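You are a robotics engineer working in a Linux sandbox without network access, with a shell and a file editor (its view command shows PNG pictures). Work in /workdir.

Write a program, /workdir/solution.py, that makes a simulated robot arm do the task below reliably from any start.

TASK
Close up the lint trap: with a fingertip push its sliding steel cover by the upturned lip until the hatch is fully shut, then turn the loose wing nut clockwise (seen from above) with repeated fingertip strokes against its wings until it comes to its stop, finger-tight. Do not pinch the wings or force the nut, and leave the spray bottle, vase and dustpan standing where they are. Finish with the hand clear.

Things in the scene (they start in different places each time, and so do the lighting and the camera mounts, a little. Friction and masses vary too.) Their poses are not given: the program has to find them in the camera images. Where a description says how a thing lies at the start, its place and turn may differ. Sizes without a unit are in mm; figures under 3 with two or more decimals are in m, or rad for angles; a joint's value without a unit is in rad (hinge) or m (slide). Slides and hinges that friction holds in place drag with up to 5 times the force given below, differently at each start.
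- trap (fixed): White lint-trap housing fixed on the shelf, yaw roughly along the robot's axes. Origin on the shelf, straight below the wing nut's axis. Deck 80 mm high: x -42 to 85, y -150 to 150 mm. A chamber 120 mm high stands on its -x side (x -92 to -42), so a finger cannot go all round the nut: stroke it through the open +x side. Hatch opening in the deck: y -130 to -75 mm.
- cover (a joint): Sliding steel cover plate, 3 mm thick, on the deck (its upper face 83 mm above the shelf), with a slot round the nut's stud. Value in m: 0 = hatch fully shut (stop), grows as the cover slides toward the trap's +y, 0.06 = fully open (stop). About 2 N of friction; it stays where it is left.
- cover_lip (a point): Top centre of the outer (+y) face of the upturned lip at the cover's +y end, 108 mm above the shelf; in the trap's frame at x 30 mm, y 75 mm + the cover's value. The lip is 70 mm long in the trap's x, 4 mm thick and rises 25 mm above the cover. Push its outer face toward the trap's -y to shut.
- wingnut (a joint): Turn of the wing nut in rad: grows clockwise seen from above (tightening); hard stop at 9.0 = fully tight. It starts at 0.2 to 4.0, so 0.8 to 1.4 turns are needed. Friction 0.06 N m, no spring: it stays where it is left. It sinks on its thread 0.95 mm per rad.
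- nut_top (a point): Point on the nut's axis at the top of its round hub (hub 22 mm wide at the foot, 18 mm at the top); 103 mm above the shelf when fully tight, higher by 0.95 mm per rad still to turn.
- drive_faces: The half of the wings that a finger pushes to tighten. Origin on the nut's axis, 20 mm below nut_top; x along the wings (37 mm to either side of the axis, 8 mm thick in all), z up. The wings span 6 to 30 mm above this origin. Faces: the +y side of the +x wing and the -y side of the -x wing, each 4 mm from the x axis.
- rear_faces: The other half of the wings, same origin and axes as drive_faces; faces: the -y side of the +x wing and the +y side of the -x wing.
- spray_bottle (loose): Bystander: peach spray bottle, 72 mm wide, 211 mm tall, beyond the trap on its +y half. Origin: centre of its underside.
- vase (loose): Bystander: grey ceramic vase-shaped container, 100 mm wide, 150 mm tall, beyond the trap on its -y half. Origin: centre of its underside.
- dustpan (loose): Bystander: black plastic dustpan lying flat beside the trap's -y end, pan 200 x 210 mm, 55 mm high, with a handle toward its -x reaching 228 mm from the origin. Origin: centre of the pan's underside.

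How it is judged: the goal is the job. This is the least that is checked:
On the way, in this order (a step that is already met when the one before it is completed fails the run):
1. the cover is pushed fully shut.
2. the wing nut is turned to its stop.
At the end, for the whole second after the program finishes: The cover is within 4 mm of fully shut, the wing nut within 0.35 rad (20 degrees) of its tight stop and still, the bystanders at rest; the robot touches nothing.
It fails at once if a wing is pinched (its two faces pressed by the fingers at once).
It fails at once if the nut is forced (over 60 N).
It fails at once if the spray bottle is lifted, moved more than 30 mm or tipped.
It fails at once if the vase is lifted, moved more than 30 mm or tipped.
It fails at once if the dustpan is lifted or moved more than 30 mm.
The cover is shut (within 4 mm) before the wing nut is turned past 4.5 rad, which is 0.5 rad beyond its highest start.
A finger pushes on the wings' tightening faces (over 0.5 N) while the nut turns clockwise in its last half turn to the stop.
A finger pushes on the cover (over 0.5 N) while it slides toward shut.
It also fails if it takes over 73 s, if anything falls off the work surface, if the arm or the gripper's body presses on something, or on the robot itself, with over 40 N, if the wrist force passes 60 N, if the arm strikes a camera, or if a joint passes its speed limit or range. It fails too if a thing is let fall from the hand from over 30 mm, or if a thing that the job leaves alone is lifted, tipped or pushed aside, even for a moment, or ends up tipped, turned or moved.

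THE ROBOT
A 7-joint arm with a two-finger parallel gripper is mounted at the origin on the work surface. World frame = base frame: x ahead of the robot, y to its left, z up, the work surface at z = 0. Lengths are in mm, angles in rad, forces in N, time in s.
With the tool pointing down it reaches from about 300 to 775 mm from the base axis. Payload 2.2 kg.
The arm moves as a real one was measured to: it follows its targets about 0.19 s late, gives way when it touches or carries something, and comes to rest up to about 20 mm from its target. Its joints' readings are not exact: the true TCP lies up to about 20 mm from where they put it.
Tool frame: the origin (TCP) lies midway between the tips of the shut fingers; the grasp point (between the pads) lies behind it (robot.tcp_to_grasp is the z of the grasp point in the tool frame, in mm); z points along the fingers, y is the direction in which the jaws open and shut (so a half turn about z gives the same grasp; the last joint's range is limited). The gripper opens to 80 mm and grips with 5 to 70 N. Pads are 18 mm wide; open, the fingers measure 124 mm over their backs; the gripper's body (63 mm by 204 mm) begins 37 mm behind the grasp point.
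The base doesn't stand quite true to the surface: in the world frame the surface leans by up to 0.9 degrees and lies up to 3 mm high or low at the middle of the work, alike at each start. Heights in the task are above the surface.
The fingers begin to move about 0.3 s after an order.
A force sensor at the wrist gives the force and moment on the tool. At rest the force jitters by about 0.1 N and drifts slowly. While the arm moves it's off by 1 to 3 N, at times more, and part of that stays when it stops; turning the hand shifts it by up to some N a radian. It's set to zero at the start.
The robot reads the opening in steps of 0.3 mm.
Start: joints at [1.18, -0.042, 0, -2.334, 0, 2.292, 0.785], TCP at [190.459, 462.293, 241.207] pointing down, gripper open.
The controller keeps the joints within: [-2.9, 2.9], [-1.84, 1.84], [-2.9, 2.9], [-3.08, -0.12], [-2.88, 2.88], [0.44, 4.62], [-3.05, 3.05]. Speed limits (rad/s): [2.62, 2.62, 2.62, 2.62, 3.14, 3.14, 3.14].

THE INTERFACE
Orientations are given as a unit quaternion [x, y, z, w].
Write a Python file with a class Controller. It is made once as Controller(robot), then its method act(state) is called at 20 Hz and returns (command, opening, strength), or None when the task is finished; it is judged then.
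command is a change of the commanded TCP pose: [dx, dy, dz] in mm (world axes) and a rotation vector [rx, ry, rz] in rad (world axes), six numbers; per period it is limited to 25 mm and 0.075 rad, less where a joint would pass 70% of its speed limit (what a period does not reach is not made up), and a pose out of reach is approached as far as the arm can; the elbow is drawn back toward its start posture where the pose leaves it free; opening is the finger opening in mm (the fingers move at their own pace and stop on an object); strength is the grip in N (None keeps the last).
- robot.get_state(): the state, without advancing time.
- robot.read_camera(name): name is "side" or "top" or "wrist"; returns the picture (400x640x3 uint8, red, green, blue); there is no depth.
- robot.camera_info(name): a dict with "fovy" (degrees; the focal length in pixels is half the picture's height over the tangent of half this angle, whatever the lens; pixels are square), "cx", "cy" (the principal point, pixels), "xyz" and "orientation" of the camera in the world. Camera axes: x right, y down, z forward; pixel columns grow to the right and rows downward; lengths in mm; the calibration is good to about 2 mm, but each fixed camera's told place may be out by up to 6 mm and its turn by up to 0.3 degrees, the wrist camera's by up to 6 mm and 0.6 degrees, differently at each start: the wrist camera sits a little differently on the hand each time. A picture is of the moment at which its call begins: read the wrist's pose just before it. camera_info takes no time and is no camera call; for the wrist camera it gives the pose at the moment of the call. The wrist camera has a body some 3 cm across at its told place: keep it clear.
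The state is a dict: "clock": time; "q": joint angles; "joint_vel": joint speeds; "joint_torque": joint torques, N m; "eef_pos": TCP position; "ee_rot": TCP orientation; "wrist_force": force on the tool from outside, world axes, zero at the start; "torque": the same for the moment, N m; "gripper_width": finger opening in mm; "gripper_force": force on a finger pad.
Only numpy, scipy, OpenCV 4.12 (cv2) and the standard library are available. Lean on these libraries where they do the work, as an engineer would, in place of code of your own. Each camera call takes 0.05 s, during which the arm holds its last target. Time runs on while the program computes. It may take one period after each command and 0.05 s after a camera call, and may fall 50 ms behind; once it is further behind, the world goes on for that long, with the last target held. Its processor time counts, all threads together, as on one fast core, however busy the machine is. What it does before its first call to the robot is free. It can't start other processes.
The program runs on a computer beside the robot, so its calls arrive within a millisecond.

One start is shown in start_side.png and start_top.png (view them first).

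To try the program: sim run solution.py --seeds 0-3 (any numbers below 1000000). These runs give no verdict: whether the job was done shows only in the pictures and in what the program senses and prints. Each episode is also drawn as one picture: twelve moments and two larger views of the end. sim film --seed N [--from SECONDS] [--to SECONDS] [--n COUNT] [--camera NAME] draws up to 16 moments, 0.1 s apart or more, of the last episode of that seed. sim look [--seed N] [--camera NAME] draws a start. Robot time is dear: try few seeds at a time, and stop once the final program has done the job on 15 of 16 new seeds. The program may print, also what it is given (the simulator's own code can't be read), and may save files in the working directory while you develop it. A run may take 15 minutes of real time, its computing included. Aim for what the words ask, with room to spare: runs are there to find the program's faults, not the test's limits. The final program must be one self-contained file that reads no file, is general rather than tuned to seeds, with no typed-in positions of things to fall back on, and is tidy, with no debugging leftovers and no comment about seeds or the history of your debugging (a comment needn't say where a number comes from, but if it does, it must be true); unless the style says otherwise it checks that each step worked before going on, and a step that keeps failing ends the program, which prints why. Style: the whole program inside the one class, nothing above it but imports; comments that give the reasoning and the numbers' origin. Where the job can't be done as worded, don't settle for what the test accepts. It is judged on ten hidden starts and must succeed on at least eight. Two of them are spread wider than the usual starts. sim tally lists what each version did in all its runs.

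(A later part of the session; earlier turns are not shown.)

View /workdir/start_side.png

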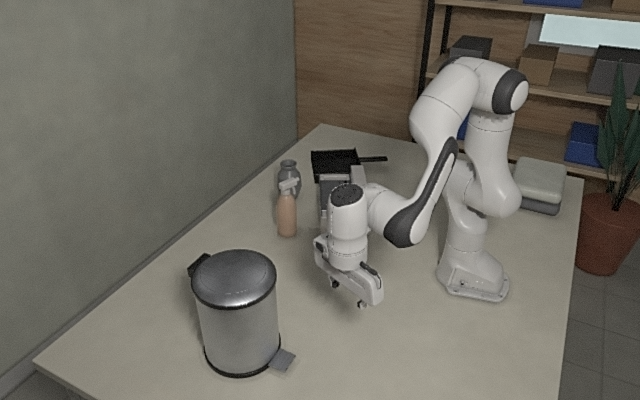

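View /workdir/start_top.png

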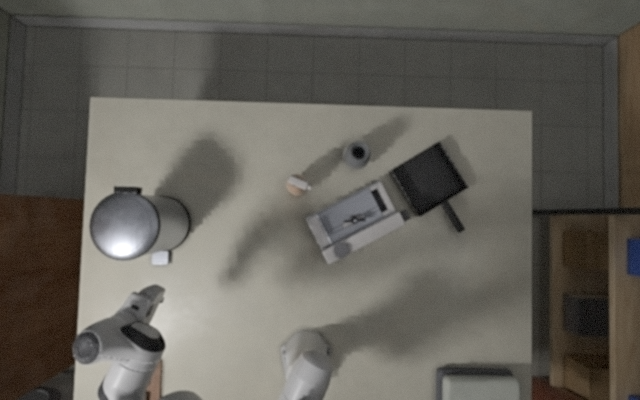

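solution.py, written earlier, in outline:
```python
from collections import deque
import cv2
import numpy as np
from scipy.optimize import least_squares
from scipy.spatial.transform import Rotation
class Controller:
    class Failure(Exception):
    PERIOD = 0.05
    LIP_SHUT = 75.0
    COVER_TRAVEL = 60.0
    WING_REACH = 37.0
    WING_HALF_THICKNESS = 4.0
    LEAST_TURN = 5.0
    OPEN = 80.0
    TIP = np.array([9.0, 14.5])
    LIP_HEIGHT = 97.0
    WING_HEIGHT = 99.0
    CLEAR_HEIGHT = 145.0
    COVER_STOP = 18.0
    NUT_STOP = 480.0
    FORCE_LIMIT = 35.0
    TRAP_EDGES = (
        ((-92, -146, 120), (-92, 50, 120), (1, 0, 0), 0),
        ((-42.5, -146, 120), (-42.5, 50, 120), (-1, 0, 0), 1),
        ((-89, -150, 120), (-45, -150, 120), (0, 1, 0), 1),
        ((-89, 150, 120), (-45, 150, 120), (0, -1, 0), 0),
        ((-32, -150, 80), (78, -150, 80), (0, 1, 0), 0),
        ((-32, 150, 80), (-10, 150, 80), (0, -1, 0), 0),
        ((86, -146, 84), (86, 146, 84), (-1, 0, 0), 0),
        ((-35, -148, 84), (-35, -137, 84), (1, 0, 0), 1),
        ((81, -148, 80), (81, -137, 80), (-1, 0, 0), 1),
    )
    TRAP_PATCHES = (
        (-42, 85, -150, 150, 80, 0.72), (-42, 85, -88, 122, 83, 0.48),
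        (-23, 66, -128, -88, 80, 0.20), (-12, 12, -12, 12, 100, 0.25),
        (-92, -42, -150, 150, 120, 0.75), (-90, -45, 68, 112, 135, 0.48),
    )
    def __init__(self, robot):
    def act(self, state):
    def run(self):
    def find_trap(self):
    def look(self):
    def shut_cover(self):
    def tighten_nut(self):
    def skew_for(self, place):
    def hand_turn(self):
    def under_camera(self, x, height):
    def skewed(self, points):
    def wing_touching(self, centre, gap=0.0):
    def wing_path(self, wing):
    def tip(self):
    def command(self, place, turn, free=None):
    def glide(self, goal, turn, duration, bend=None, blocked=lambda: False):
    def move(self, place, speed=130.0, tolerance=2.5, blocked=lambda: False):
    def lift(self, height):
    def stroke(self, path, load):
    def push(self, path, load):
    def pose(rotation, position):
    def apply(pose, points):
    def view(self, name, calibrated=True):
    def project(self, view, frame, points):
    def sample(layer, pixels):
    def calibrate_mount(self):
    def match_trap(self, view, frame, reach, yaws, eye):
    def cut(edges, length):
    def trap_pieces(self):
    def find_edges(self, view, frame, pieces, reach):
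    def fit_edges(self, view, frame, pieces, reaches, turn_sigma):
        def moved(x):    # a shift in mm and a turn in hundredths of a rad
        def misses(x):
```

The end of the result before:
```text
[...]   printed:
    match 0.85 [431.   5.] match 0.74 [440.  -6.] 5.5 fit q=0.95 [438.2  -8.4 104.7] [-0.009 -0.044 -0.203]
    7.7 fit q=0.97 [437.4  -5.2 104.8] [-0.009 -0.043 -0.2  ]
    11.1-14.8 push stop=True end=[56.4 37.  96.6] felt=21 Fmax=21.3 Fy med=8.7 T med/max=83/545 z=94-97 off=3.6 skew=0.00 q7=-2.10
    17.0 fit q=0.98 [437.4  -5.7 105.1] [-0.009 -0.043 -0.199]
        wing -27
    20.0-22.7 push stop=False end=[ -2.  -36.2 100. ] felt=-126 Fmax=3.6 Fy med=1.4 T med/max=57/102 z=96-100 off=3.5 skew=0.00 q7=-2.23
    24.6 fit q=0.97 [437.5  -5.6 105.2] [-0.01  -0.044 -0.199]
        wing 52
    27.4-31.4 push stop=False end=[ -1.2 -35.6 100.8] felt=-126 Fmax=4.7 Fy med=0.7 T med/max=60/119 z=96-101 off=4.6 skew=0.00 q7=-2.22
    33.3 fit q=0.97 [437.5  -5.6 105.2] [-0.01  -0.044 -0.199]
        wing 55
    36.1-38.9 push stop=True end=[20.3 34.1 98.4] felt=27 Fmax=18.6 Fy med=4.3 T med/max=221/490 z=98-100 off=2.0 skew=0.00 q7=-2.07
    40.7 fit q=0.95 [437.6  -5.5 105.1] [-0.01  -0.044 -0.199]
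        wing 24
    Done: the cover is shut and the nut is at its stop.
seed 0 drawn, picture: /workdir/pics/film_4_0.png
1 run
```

View /workdir/pics/film_4_0.png

```bash
cd /workdir; cat > show.py <<'E'
import pickle,glob,sys,cv2,numpy as np
from solution import Controller as C, Rotation
np.set_printoptions(suppress=True,linewidth=170)
c=C.__new__(C)
def load(k): return pickle.load(open(sorted(glob.glob('d/r_*'))[k],'rb'))
def mk(pic,pose):
    n,st,i,im=pic; f=200/np.tan(np.radians(i['fovy'])/2)
    return {'lens':np.array([[f,0,i['cx']],[0,f,i['cy']],[0,0,1]]),'pose':pose}
def over(D,fit):
    k,_,F,q,pose=fit; v=mk(D['pics'][k],pose); im=D['pics'][k][3][...,::-1].copy()
    for p in c.project(v,F,c.trap_pieces()[0]): cv2.polylines(im,[(p*16).astype(np.int32)],False,(0,0,255),1,cv2.LINE_AA,4)
    for kk,a in D['ev']:
        if kk==k: cv2.polylines(im,[(c.project(v,F,[[37*np.cos(a),37*np.sin(a),113],[-37*np.cos(a),-37*np.sin(a),113]])*16).astype(np.int32)],False,(0,255,0),1,cv2.LINE_AA,4)
    cv2.polylines(im,[(c.project(v,F,[[-30,-135,83],[20,-135,83]])*16).astype(np.int32)],False,(255,255,0),1,cv2.LINE_AA,4)
    return im
def grid(ims,n,name):
    ims=ims+[ims[0]*0]*(-len(ims)%n); cv2.imwrite(name,np.vstack([np.hstack(ims[i:i+n]) for i in range(0,len(ims),n)]))
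if __name__=='__main__':
    n=int(sys.argv[1])
    if n==1: D=load(-1); grid([over(D,f) for f in D['fits'][1:]],3,'m.png')
    else:
        ims=[]
        for k in range(-n,0): D=load(k); ims+=[over(D,D['fits'][j]) for j in (1,3 if len(D['fits'])>3 else -1,-1)]
        grid(ims,3,'m.png')
E
python3 show.py 1; python3 -c "
from show import *
D=load(-1)
for st,T,pl,se,ph in D['log'][::2]:
  t=st['clock']
  if 9.5<t<16 or 34.5<t<40:
    I=np.linalg.inv(T);print(round(t,2),ph,c.apply(I,st['eef_pos']).round(1),c.apply(I,se).round(1),(I[:3,:3]@st['wrist_force']).round(1),st['torque'].round(2),st['gripper_width'],(Rotation.from_matrix(I[:3,:3])*Rotation.from_quat(st['ee_rot'])*Rotation.from_euler('y',np.pi)).as_rotvec().round(3))
"
```

View /workdir/m.png

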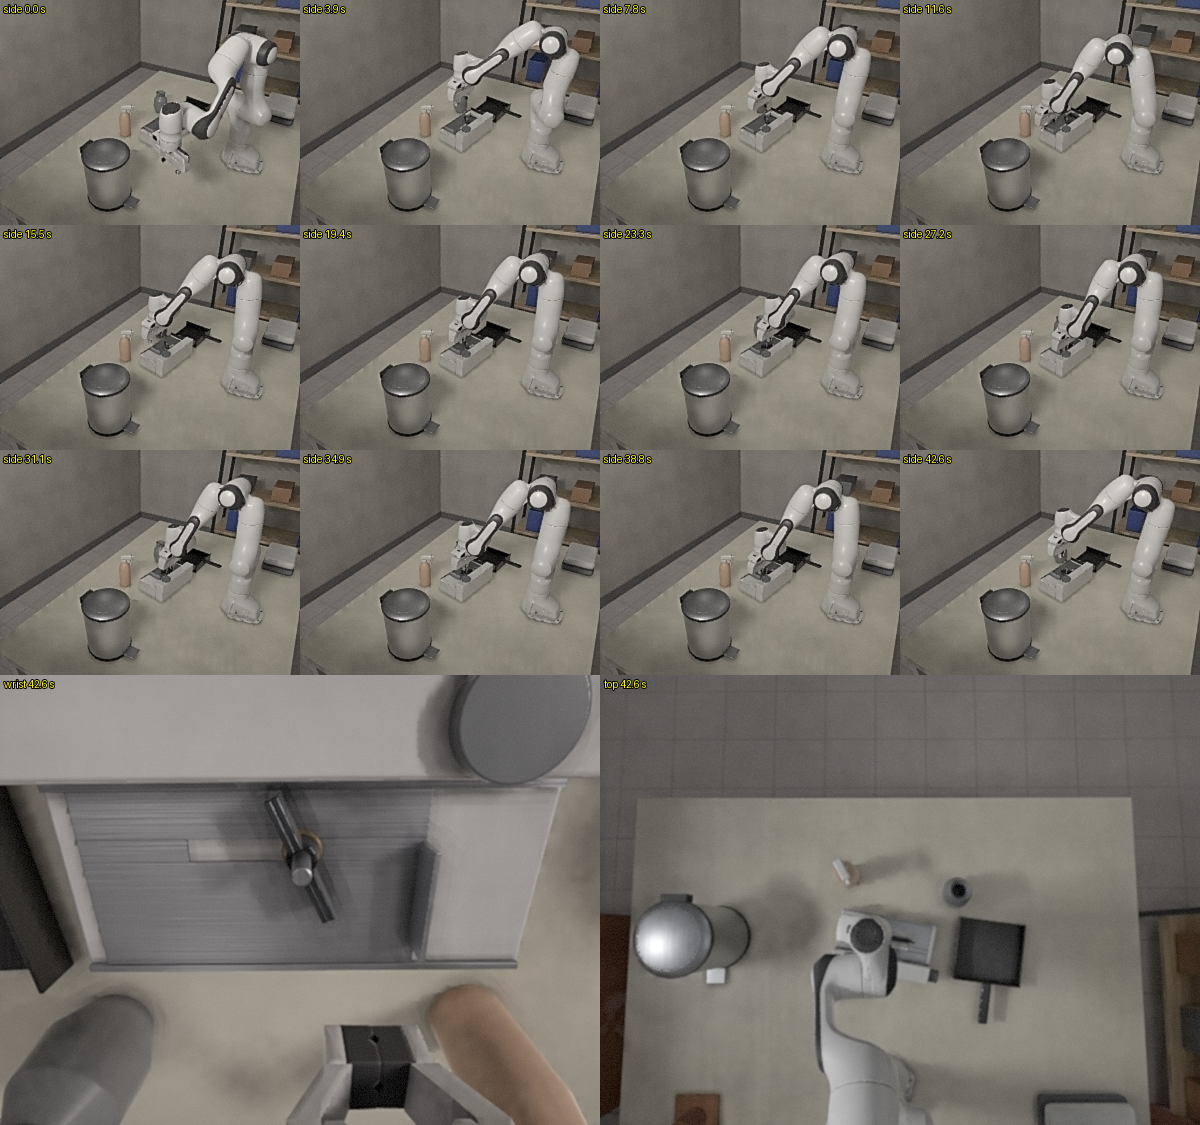

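```text
9.53  [ 60.5 111.6 143.2] [ 54.9 103.9 151.9] [-0.5 -0.6 -0.3] [-0.07  0.03 -0.  ] 80.13499999999999 [0.005 0.003 0.002]
9.62  [ 60.4 110.9 144.1] [ 53.7 103.  151.7] [-0.1 -0.6  0.2] [-0.07  0.03  0.  ] 80.13499999999999 [0.006 0.002 0.001]
9.72  [ 59.2 109.9 144.4] [ 53.3 102.7 151.7] [-0.7 -0.9 -0.4] [-0.1   0.03  0.  ] 80.13499999999999 [0.005 0.002 0.   ]
9.82  [ 57.6 108.8 144.4] [ 53.7 102.7 151.6] [-0.4 -0.7  0. ] [-0.11  0.04  0.  ] 80.13499999999999 [ 0.005  0.004 -0.001]
9.93  [ 56.5 108.2 144.4] [ 54.1 102.7 149.4] [-0.7 -0.7  0.1] [-0.09  0.05 -0.  ] 80.13499999999999 [ 0.005  0.005 -0.001]
10.03  [ 56.1 108.  144.5] [ 54.3 102.5 145.1] [-0.8 -0.7  0. ] [-0.09  0.05 -0.  ] 80.13499999999999 [ 0.005  0.005 -0.002]
10.12  [ 55.6 107.8 144.1] [ 54.7 102.4 138. ] [-0.4 -0.3  0.1] [-0.07  0.02 -0.  ] 80.13499999999999 [ 0.004  0.006 -0.002]
10.22  [ 54.6 107.2 143. ] [ 55.6 102.6 128.5] [-1.  -0.5  0.3] [-0.09  0.03 -0.01] 80.13499999999999 [ 0.004  0.007 -0.003]
10.32  [ 53.5 106.5 140.5] [ 57.  103.2 117.6] [-0.4 -0.7  0.6] [-0.08  0.07 -0.  ] 80.13499999999999 [ 0.005  0.005 -0.004]
10.43  [ 52.8 106.1 134.9] [ 58.3 103.7 107.8] [-0.6 -0.5  0.8] [-0.08  0.07 -0.  ] 80.13499999999999 [ 0.006  0.002 -0.004]
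10.53  [ 52.8 106.  125.9] [ 59.2 104.  100.8] [-0.5 -1.   0.9] [-0.07  0.05 -0.01] 80.13499999999999 [ 0.006  0.    -0.004]
10.62  [ 52.5 105.9 115. ] [ 60.4 104.3  97.3] [ 0.2 -1.1  0.1] [-0.07  0.04 -0.  ] 80.13499999999999 [ 0.005  0.001 -0.004]
10.72  [ 51.7 105.7 104.9] [ 62.1 104.9  96.6] [-0.1 -0.9 -0.1] [-0.08  0.05 -0.  ] 80.13499999999999 [ 0.003  0.002 -0.003]
10.82  [ 51.1 105.4  97.9] [ 63.9 105.5  97.6] [-0.9 -1.5 -0.6] [-0.09  0.08 -0.  ] 80.13499999999999 [ 0.001  0.004 -0.003]
10.93  [ 51.9 105.7  95.1] [ 64.8 105.8  98.3] [-0.7 -1.  -0.7] [-0.09  0.08 -0.  ] 80.13499999999999 [ 0.     0.004 -0.002]
11.03  [ 54.2 106.6  95.6] [ 64.2 105.5  97.8] [-0.4 -1.   0. ] [-0.08  0.03 -0.01] 80.13499999999999 [ 0.001  0.001 -0.002]
11.12 push [ 56.3 107.3  97.1] [ 62.9 101.4  97. ] [-0.9 -1.   0.2] [-0.07  0.04 -0.01] 80.13499999999999 [ 0.003 -0.003 -0.002]
11.22 push [ 56.9 107.2  97.4] [62.3 97.6 96.7] [-1.  -0.5 -0.2] [-0.05  0.08 -0.  ] 80.13499999999999 [ 0.003 -0.004 -0.002]
11.32 push [ 57.5 105.7  97.3] [61.6 93.8 96.6] [-1.4 -0.9 -0.1] [-0.06  0.06 -0.  ] 80.13499999999999 [ 0.002 -0.004 -0.004]
11.43 push [ 58.5 103.   97.2] [60.3 90.  96.6] [-0.6 -1.1 -1. ] [-0.05  0.05 -0.01] 80.13499999999999 [ 0.001 -0.004 -0.008]
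11.53 push [59.5 99.6 96.9] [58.7 86.2 96.8] [-0.7 -0.7 -0.3] [-0.05  0.05 -0.01] 80.13499999999999 [-0.    -0.004 -0.014]
11.62 push [59.5 96.  96.1] [57.6 82.4 97.5] [-0.8 -0.9  0.5] [-0.07  0.06 -0.01] 80.13499999999999 [-0.002 -0.002 -0.019]
11.72 push [58.9 92.6 94.9] [57.1 78.6 98.8] [-2.6  5.8  4.6] [1.87 0.22 0.07] 80.13499999999999 [-0.004  0.    -0.023]
11.82 push [58.8 92.7 94.8] [56.3 74.8 99.4] [-1.4  3.1  2.5] [0.89 0.08 0.06] 80.13499999999999 [-0.004 -0.001 -0.023]
11.93 push [58.9 92.6 94.8] [ 55.4  71.  100.1] [-0.3  4.7  1.1] [ 1.11 -0.17  0.03] 80.13499999999999 [-0.003 -0.002 -0.022]
12.03 push [59.  92.5 94.8] [ 54.4  67.2 100.7] [ 0.1  6.8 -0.3] [ 1.52 -0.39  0.02] 80.13499999999999 [-0.002 -0.005 -0.018]
12.12 push [59.2 92.1 94.8] [ 53.4  63.4 101.4] [ 1.   7.9 -0.7] [ 1.62 -0.58  0.02] 80.13499999999999 [-0.001 -0.007 -0.013]
12.22 push [59.3 90.2 94.7] [ 52.3  59.6 102.1] [ 1.2  8.1 -1.1] [ 1.63 -0.67 -0.03] 80.13499999999999 [-0.    -0.009 -0.01 ]
12.32 push [59.4 86.7 94.7] [ 51.3  55.9 102.9] [ 1.6  8.5 -2. ] [ 1.58 -0.8  -0.06] 80.13499999999999 [-0.001 -0.009 -0.008]
12.43 push [59.4 82.5 94.6] [ 50.3  52.1 103.6] [ 2.   8.3 -3. ] [ 1.5  -0.95 -0.08] 80.13499999999999 [-0.001 -0.008 -0.006]
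12.53 push [59.4 78.2 94.5] [ 49.3  48.3 104.4] [ 3.   8.6 -3.7] [ 1.44 -1.09 -0.1 ] 80.13499999999999 [-0.001 -0.008 -0.006]
12.62 push [59.4 74.  94.4] [ 48.2  44.6 105.2] [ 3.7  8.1 -4.5] [ 1.38 -1.25 -0.14] 80.13499999999999 [-0.002 -0.007 -0.006]
12.72 push [59.4 70.1 94.4] [ 47.2  40.8 106.1] [ 4.4  7.8 -4.6] [ 1.33 -1.34 -0.16] 80.13499999999999 [-0.002 -0.007 -0.005]
12.82 push [59.2 66.2 94.4] [ 46.3  37.  106.8] [ 4.8  8.  -5.4] [ 1.3  -1.43 -0.16] 80.13499999999999 [-0.002 -0.006 -0.005]
12.93 push [58.8 62.4 94.8] [ 45.7  33.2 107.3] [ 4.9  7.5 -5.6] [ 1.31 -1.42 -0.16] 80.13499999999999 [-0.003 -0.006 -0.004]
13.03 push [58.2 58.6 95.4] [ 45.4  29.4 107.5] [ 5.   7.4 -5.5] [ 1.3  -1.42 -0.16] 80.13499999999999 [-0.003 -0.005 -0.002]
13.12 push [57.5 54.8 96. ] [ 45.3  25.6 107.5] [ 4.4  7.9 -4.8] [ 1.31 -1.41 -0.16] 80.13499999999999 [-0.003 -0.004 -0.001]
13.22 push [56.9 51.  96.6] [ 45.4  21.8 107.3] [ 4.5  7.7 -5.3] [ 1.32 -1.41 -0.16] 80.13499999999999 [-0.004 -0.004  0.001]
13.32 push [56.5 47.2 96.9] [ 45.4  18.  107.2] [ 4.8  7.6 -5.2] [ 1.32 -1.4  -0.16] 80.13499999999999 [-0.004 -0.003  0.002]
13.43 push [56.4 43.3 97. ] [ 45.4  14.2 107.1] [ 4.5  8.5 -4.7] [ 1.33 -1.42 -0.17] 80.13499999999999 [-0.004 -0.002  0.003]
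13.53 push [56.3 39.4 96.9] [ 45.3  10.4 107.2] [ 4.1  8.4 -5.2] [ 1.34 -1.39 -0.15] 80.13499999999999 [-0.004 -0.001  0.003]
13.62 push [56.3 37.2 96.8] [ 45.2   7.4 107.3] [ 4.6 12.1 -6.5] [ 2.27 -1.59 -0.13] 80.13499999999999 [-0.002 -0.001  0.004]
13.72 push [56.4 37.2 96.7] [ 45.1   5.3 107.4] [ 5.2 12.7 -6.9] [ 2.26 -1.78 -0.17] 80.13499999999999 [-0.    -0.002  0.005]
13.82 push [56.4 37.1 96.6] [ 44.9   3.8 107.6] [ 5.6 14.1 -7.5] [ 2.49 -1.85 -0.18] 80.13499999999999 [ 0.002 -0.003  0.006]
13.93 push [56.4 37.1 96.6] [ 44.8   2.6 107.7] [ 5.7 15.1 -7.6] [ 2.68 -1.91 -0.19] 80.13499999999999 [ 0.003 -0.003  0.006]
14.03 push [56.4 37.1 96.6] [ 44.7   1.5 107.8] [ 5.7 15.9 -7.9] [ 2.82 -1.94 -0.18] 80.13499999999999 [ 0.003 -0.003  0.006]
14.12 push [56.4 37.  96.6] [ 44.5   0.4 108. ] [ 5.7 16.6 -8. ] [ 2.96 -1.97 -0.17] 80.13499999999999 [ 0.003 -0.003  0.006]
14.22 push [56.4 37.  96.6] [ 44.4  -0.8 108.1] [ 5.7 17.2 -8. ] [ 3.07 -1.98 -0.18] 80.13499999999999 [ 0.003 -0.003  0.006]
14.32 push [56.4 37.  96.6] [ 44.3  -0.8 108.2] [ 5.8 17.8 -8.2] [ 3.18 -2.02 -0.18] 80.13499999999999 [ 0.004 -0.003  0.006]
14.43 push [56.4 37.  96.6] [ 44.2  23.2 108.3] [ 5.9 17.9 -8.5] [ 3.2  -2.06 -0.19] 80.13499999999999 [ 0.004 -0.003  0.006]
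14.53 push [56.4 37.2 96.6] [ 44.1  37.8 108.5] [ 6.8 12.4 -8. ] [ 2.01 -2.02 -0.25] 80.13499999999999 [ 0.004 -0.003  0.006]
14.62 push [55.6 37.8 97. ] [ 44.5  40.4 108.3] [-0.3 -0.9 -0.2] [-0.09  0.03 -0.01] 80.13499999999999 [ 0.005 -0.003  0.007]
14.72 push [53.1 38.4 97.9] [ 46.7  43.1 107.5] [-0.8 -1.2  0. ] [-0.08  0.08  0.01] 80.13499999999999 [ 0.005 -0.002  0.009]
14.82  [51.6 39.8 99.1] [ 48.9  44.7 109.4] [-1.3 -0.7  0.2] [-0.08  0.08  0.  ] 80.13499999999999 [ 0.006 -0.001  0.012]
14.93  [51.3 41.5 99.6] [ 50.5  45.3 116.1] [-0.4 -1.  -0.2] [-0.07  0.04  0.01] 80.13499999999999 [ 0.007 -0.001  0.014]
15.03  [ 50.8  42.7 100. ] [ 52.3  45.1 127.8] [-0.9 -0.8 -0.6] [-0.07  0.06 -0.01] 80.13499999999999 [ 0.007 -0.     0.013]
15.12  [ 50.7  43.4 103. ] [ 53.9  44.9 142.7] [-1.5 -0.5 -0.7] [-0.07  0.09 -0.01] 80.13499999999999 [0.006 0.002 0.011]
15.22  [ 52.3  43.7 110.7] [ 54.3  44.8 155.7] [-0.7 -0.3 -1. ] [-0.09  0.05 -0.01] 80.13499999999999 [0.006 0.005 0.01 ]
15.32  [ 54.9  44.1 123.4] [ 53.2  44.6 162.3] [-1.6 -0.5 -1.1] [-0.08  0.04 -0.01] 80.13499999999999 [0.006 0.005 0.008]
15.43  [ 57.   44.3 138.2] [ 51.4  44.  161. ] [ 0.5 -0.2  0.6] [-0.07  0.02 -0.01] 80.13499999999999 [0.006 0.003 0.006]
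15.53  [ 57.6  44.2 150.3] [ 47.5  41.3 159.9] [-0.8 -0.9  0.6] [-0.08  0.04 -0.  ] 80.13499999999999 [ 0.007 -0.     0.004]
15.62  [ 57.7  44.  156.4] [ 41.6  36.6 160.9] [ 0.5 -0.2  1. ] [-0.09  0.   -0.01] 80.13499999999999 [ 0.007 -0.003  0.003]
15.72  [ 55.4  43.4 156.3] [ 34.4  29.5 169. ] [ 0.5 -0.3  0.5] [-0.08 -0.   -0.  ] 80.13499999999999 [ 0.006 -0.001  0.003]
15.82  [ 50.3  42.  154.1] [ 28.   21.3 182. ] [-0.4 -0.2 -0.5] [-0.07  0.05 -0.01] 73.656 [0.003 0.006 0.004]
15.93  [ 44.6  38.8 155.6] [ 22.7  14.1 193.9] [-0.2  0.3 -2. ] [-0.03  0.02 -0.  ] 64.449 [0.001 0.01  0.002]
34.58  [-10.9  38.  142.2] [ -5.8  36.2 149.6] [-0.8 -0.9  0.3] [-0.08  0.04 -0.  ] 0.34099999999999997 [ 0.003  0.012 -0.007]
34.67  [-10.4  37.4 142.4] [ -5.7  36.2 150.4] [-0.7 -0.4  0.5] [-0.08  0.04 -0.01] 0.34099999999999997 [ 0.004  0.011 -0.008]
34.77  [-10.   37.2 142.5] [ -5.5  36.1 151. ] [-0.5 -0.3  0.4] [-0.08  0.03 -0.  ] 0.34099999999999997 [ 0.004  0.01  -0.009]
34.88  [ -9.8  37.1 142.9] [ -5.5  36.  151.2] [-0.8 -0.1  0.4] [-0.07  0.04 -0.  ] 0.34099999999999997 [ 0.004  0.009 -0.009]
34.98  [ -9.5  37.1 143.5] [ -5.5  35.8 149. ] [-0.7 -0.7 -0. ] [-0.06  0.03  0.  ] 0.34099999999999997 [ 0.005  0.007 -0.01 ]
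35.08  [ -9.1  37.  144. ] [ -5.6  35.7 144.8] [-0.5 -0.5  0. ] [-0.08  0.04 -0.  ] 0.34099999999999997 [ 0.005  0.006 -0.01 ]
35.17  [ -8.6  37.  144.2] [ -6.   35.6 137.7] [-0.7 -0.7 -0.1] [-0.08  0.05 -0.01] 0.34099999999999997 [ 0.005  0.004 -0.01 ]
35.27  [ -7.8  36.8 144.3] [ -6.9  35.6 127.6] [-0.9 -0.8  0.6] [-0.08  0.06  0.  ] 0.34099999999999997 [ 0.005 -0.    -0.009]
35.38  [ -7.3  36.4 142.2] [ -7.6  35.8 116.5] [-0.2 -0.4  0.8] [-0.08  0.04 -0.01] 0.34099999999999997 [ 0.005 -0.005 -0.006]
35.48  [ -8.   35.9 135.8] [ -7.6  36.2 107.5] [-1.4 -1.2  1.2] [-0.09  0.05  0.02] 0.34099999999999997 [ 0.005 -0.009 -0.002]
35.58  [ -9.3  35.4 125.9] [ -6.8  36.9 101.8] [ 0.4 -1.3  0.2] [-0.08  0.07  0.  ] 0.34099999999999997 [ 0.003 -0.009  0.002]
35.67  [-10.4  35.1 115.2] [-5.9 37.4 98.9] [-0.2 -0.5 -0. ] [-0.07  0.05 -0.  ] 0.34099999999999997 [ 0.002 -0.006  0.003]
35.77  [-11.6  35.  106. ] [-4.4 38.  98.1] [ 0.1 -0.3 -0.8] [-0.08  0.06 -0.01] 0.34099999999999997 [ 0.001 -0.002  0.003]
35.88  [-12.7  35.  100. ] [-2.8 38.4 98.7] [-1.1 -0.7 -0.5] [-0.07  0.07 -0.01] 0.34099999999999997 [0.001 0.001 0.003]
35.98  [-12.5  35.3  97.6] [-1.8 38.6 99.1] [-0.6 -0.8 -0. ] [-0.06  0.06  0.  ] 0.34099999999999997 [0.001 0.002 0.003]
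36.08 push [-10.7  36.   97.8] [-1.6 38.4 98.7] [-0.5 -0.3  0.4] [-0.05  0.05  0.  ] 0.34099999999999997 [0.001 0.    0.003]
36.17 push [-8.8 36.6 98.9] [ 2.2 38.  98.2] [-0.6 -0.6  0.2] [-0.07  0.03 -0.01] 0.34099999999999997 [ 0.002 -0.003  0.002]
36.27 push [-7.6 36.7 99.4] [ 6.  37.9 97.7] [-0.9 -0.5  0.1] [-0.06  0.08 -0.01] 0.34099999999999997 [ 0.002 -0.005  0.002]
36.38 push [-5.5 36.6 99.7] [ 9.8 38.  97.4] [-1.1 -0.8 -0. ] [-0.07  0.09 -0.01] 0.34099999999999997 [ 0.003 -0.007  0.   ]
36.48 push [-2.3 36.4 99.7] [13.6 38.1 97.2] [-0.8 -0.4  0.3] [-0.04  0.15 -0.02] 0.34099999999999997 [ 0.003 -0.009 -0.002]
36.58 push [-0.3 36.5 98.9] [17.4 38.  97.6] [-4.  -0.2  2. ] [ 0.08  0.73 -0.07] 0.34099999999999997 [ 0.003 -0.01  -0.003]
36.67 push [ 1.6 37.2 98.2] [21.2 37.5 98.2] [-4.1 -0.4  1. ] [ 0.12  0.73 -0.05] 0.34099999999999997 [ 0.003 -0.01  -0.003]
36.77 push [ 4.5 37.8 97.8] [25.  36.7 98.8] [-4.2  0.4  1.1] [ 0.17  0.67 -0.04] 0.34099999999999997 [ 0.004 -0.011 -0.003]
36.88 push [ 8.3 38.1 97.6] [28.6 33.7 99.3] [-3.8 -0.1  0.5] [ 0.2   0.57 -0.03] 0.34099999999999997 [ 0.004 -0.012 -0.005]
36.98 push [12.6 38.1 97.8] [31.5 30.3 99.6] [-2.8  0.8  0.4] [ 0.23  0.51 -0.04] 0.34099999999999997 [ 0.003 -0.012 -0.007]
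37.08 push [16.9 37.1 98.3] [33.7 26.4 99.6] [-2.8  0.2  0.7] [ 0.24  0.42 -0.04] 0.34099999999999997 [ 0.002 -0.012 -0.011]
37.17 push [19.9 35.5 98.3] [35.7 22.8 99.7] [-6.8  4.   2.1] [ 1.21  1.14 -0.05] 0.34099999999999997 [ 0.    -0.01  -0.016]
37.27 push [19.8 35.5 98.3] [ 38.5  20.  100. ] [-6.6  3.7  2.6] [ 1.04  1.09 -0.06] 0.34099999999999997 [-0.002 -0.005 -0.015]
37.38 push [19.8 35.3 98.4] [ 41.3  17.4 100.1] [-6.9  4.9  1.6] [ 1.3   1.15 -0.07] 0.34099999999999997 [-0.003 -0.001 -0.014]
37.48 push [19.9 35.1 98.3] [ 43.5  14.7 100.3] [-8.7  5.7  2. ] [ 1.54  1.41 -0.08] 0.34099999999999997 [-0.004  0.002 -0.011]
37.58 push [20.  34.9 98.3] [ 45.3  13.  100.6] [-10.2   6.7   2.6] [ 1.8   1.67 -0.09] 0.34099999999999997 [-0.005  0.006 -0.006]
37.67 push [20.  34.7 98.3] [ 46.9  11.4 100.8] [-11.1   7.5   2.7] [ 2.    1.81 -0.11] 0.34099999999999997 [-0.006  0.008 -0.002]
37.77 push [20.  34.5 98.3] [ 48.2  10.1 101. ] [-12.2   8.    3.1] [ 2.14  1.97 -0.14] 0.34099999999999997 [-0.006  0.011  0.001]
37.88 push [20.1 34.4 98.3] [ 49.2   9.  101.2] [-12.7   8.7   3.3] [ 2.25  2.08 -0.15] 0.34099999999999997 [-0.005  0.012  0.002]
37.98 push [20.1 34.4 98.3] [ 50.    8.1 101.4] [-13.2   9.1   3.2] [ 2.37  2.18 -0.15] 0.34099999999999997 [-0.004  0.013  0.004]
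38.08 push [20.2 34.3 98.3] [ 50.3   6.7 101.6] [-13.7   9.6   3.4] [ 2.44  2.23 -0.17] 0.34099999999999997 [-0.003  0.013  0.004]
38.17 push [20.2 34.3 98.3] [ 51.1   5.8 101.8] [-14.    9.7   3.4] [ 2.54  2.28 -0.15] 0.34099999999999997 [-0.003  0.013  0.004]
38.27 push [20.2 34.2 98.3] [ 51.9   4.9 102. ] [-14.1  10.3   3.3] [ 2.66  2.3  -0.15] 0.34099999999999997 [-0.002  0.014  0.004]
38.38 push [20.2 34.2 98.3] [ 52.6   4.  102.2] [-14.4  10.6   3.5] [ 2.72  2.35 -0.15] 0.34099999999999997 [-0.001  0.014  0.005]
38.48 push [20.3 34.1 98.4] [ 52.6   3.8 102.3] [-14.6  11.1   3.5] [ 2.81  2.39 -0.15] 0.34099999999999997 [-0.001  0.014  0.004]
38.58 push [20.3 34.1 98.4] [ 34.1  19.2 102.5] [-14.7  11.3   3.5] [ 2.86  2.42 -0.16] 0.34099999999999997 [-0.001  0.014  0.004]
38.67 push [20.3 34.1 98.4] [ 20.3  29.5 102.7] [-14.6  11.2   3.5] [ 2.85  2.4  -0.13] 0.34099999999999997 [-0.001  0.014  0.004]
38.77 push [19.  35.8 98.2] [ 18.3  29.1 103.1] [-3.3  1.7  2.4] [ 0.4   0.57 -0.03] 0.34099999999999997 [-0.001  0.013  0.008]
38.88 push [19.1 35.9 98. ] [ 15.3  29.5 103.5] [-2.7  1.9  2.8] [ 0.48  0.33 -0.01] 0.34099999999999997 [0.002 0.006 0.008]
38.98  [19.  35.9 98.1] [ 12.7  29.9 106.6] [-1.2  2.5  1.6] [0.48 0.09 0.01] 0.34099999999999997 [0.003 0.001 0.008]
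39.08  [18.6 36.  98.4] [ 10.7  30.2 114.1] [-0.2  2.4  0.2] [ 0.4  -0.18  0.04] 0.34099999999999997 [ 0.005 -0.004  0.009]
39.17  [17.4 35.6 99.1] [ 10.1  30.5 126. ] [-1.1  0.9 -0.6] [0.13 0.01 0.  ] 0.34099999999999997 [ 0.005 -0.004  0.009]
39.27  [ 16.6  34.7 102.3] [  9.6  31.4 140.9] [-0.9 -0.4 -1.1] [-0.07  0.09 -0.01] 0.34099999999999997 [ 0.006 -0.009  0.007]
39.38  [ 16.9  34.  109.8] [  8.4  32.4 154. ] [-0.8 -0.7 -0.5] [-0.09  0.08  0.  ] 0.34099999999999997 [ 0.007 -0.016  0.006]
39.48  [ 17.4  33.6 122.1] [  6.9  33.3 160.9] [-2.1 -0.3  0.1] [-0.06  0.07  0.  ] 0.34099999999999997 [ 0.005 -0.017  0.006]
39.58  [ 17.5  33.7 136.9] [  6.   33.7 159.9] [-1.  -0.5 -0. ] [-0.08  0.07 -0.  ] 0.34099999999999997 [ 0.003 -0.018  0.006]
39.67  [ 16.7  34.3 149.5] [  7.7  31.9 159.4] [-0.2 -0.4  1.5] [-0.08  0.06 -0.  ] 0.34099999999999997 [ 0.002 -0.021  0.005]
39.77  [ 14.9  34.6 155.6] [ 12.1  28.6 161.5] [-1.1 -0.8  1. ] [-0.03  0.11 -0.01] 0.34099999999999997 [ 0.002 -0.023  0.005]
39.88  [ 13.5  33.9 156.4] [ 18.9  24.1 170.4] [-0.5 -0.2 -0.1] [-0.04  0.09 -0.01] 0.34099999999999997 [ 0.001 -0.021  0.004]
39.98  [ 13.1  32.1 156.1] [ 26.7  19.5 182.8] [-1.2 -0.2 -0.8] [-0.04  0.1   0.  ] 0.34099999999999997 [-0.    -0.017  0.001]
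```

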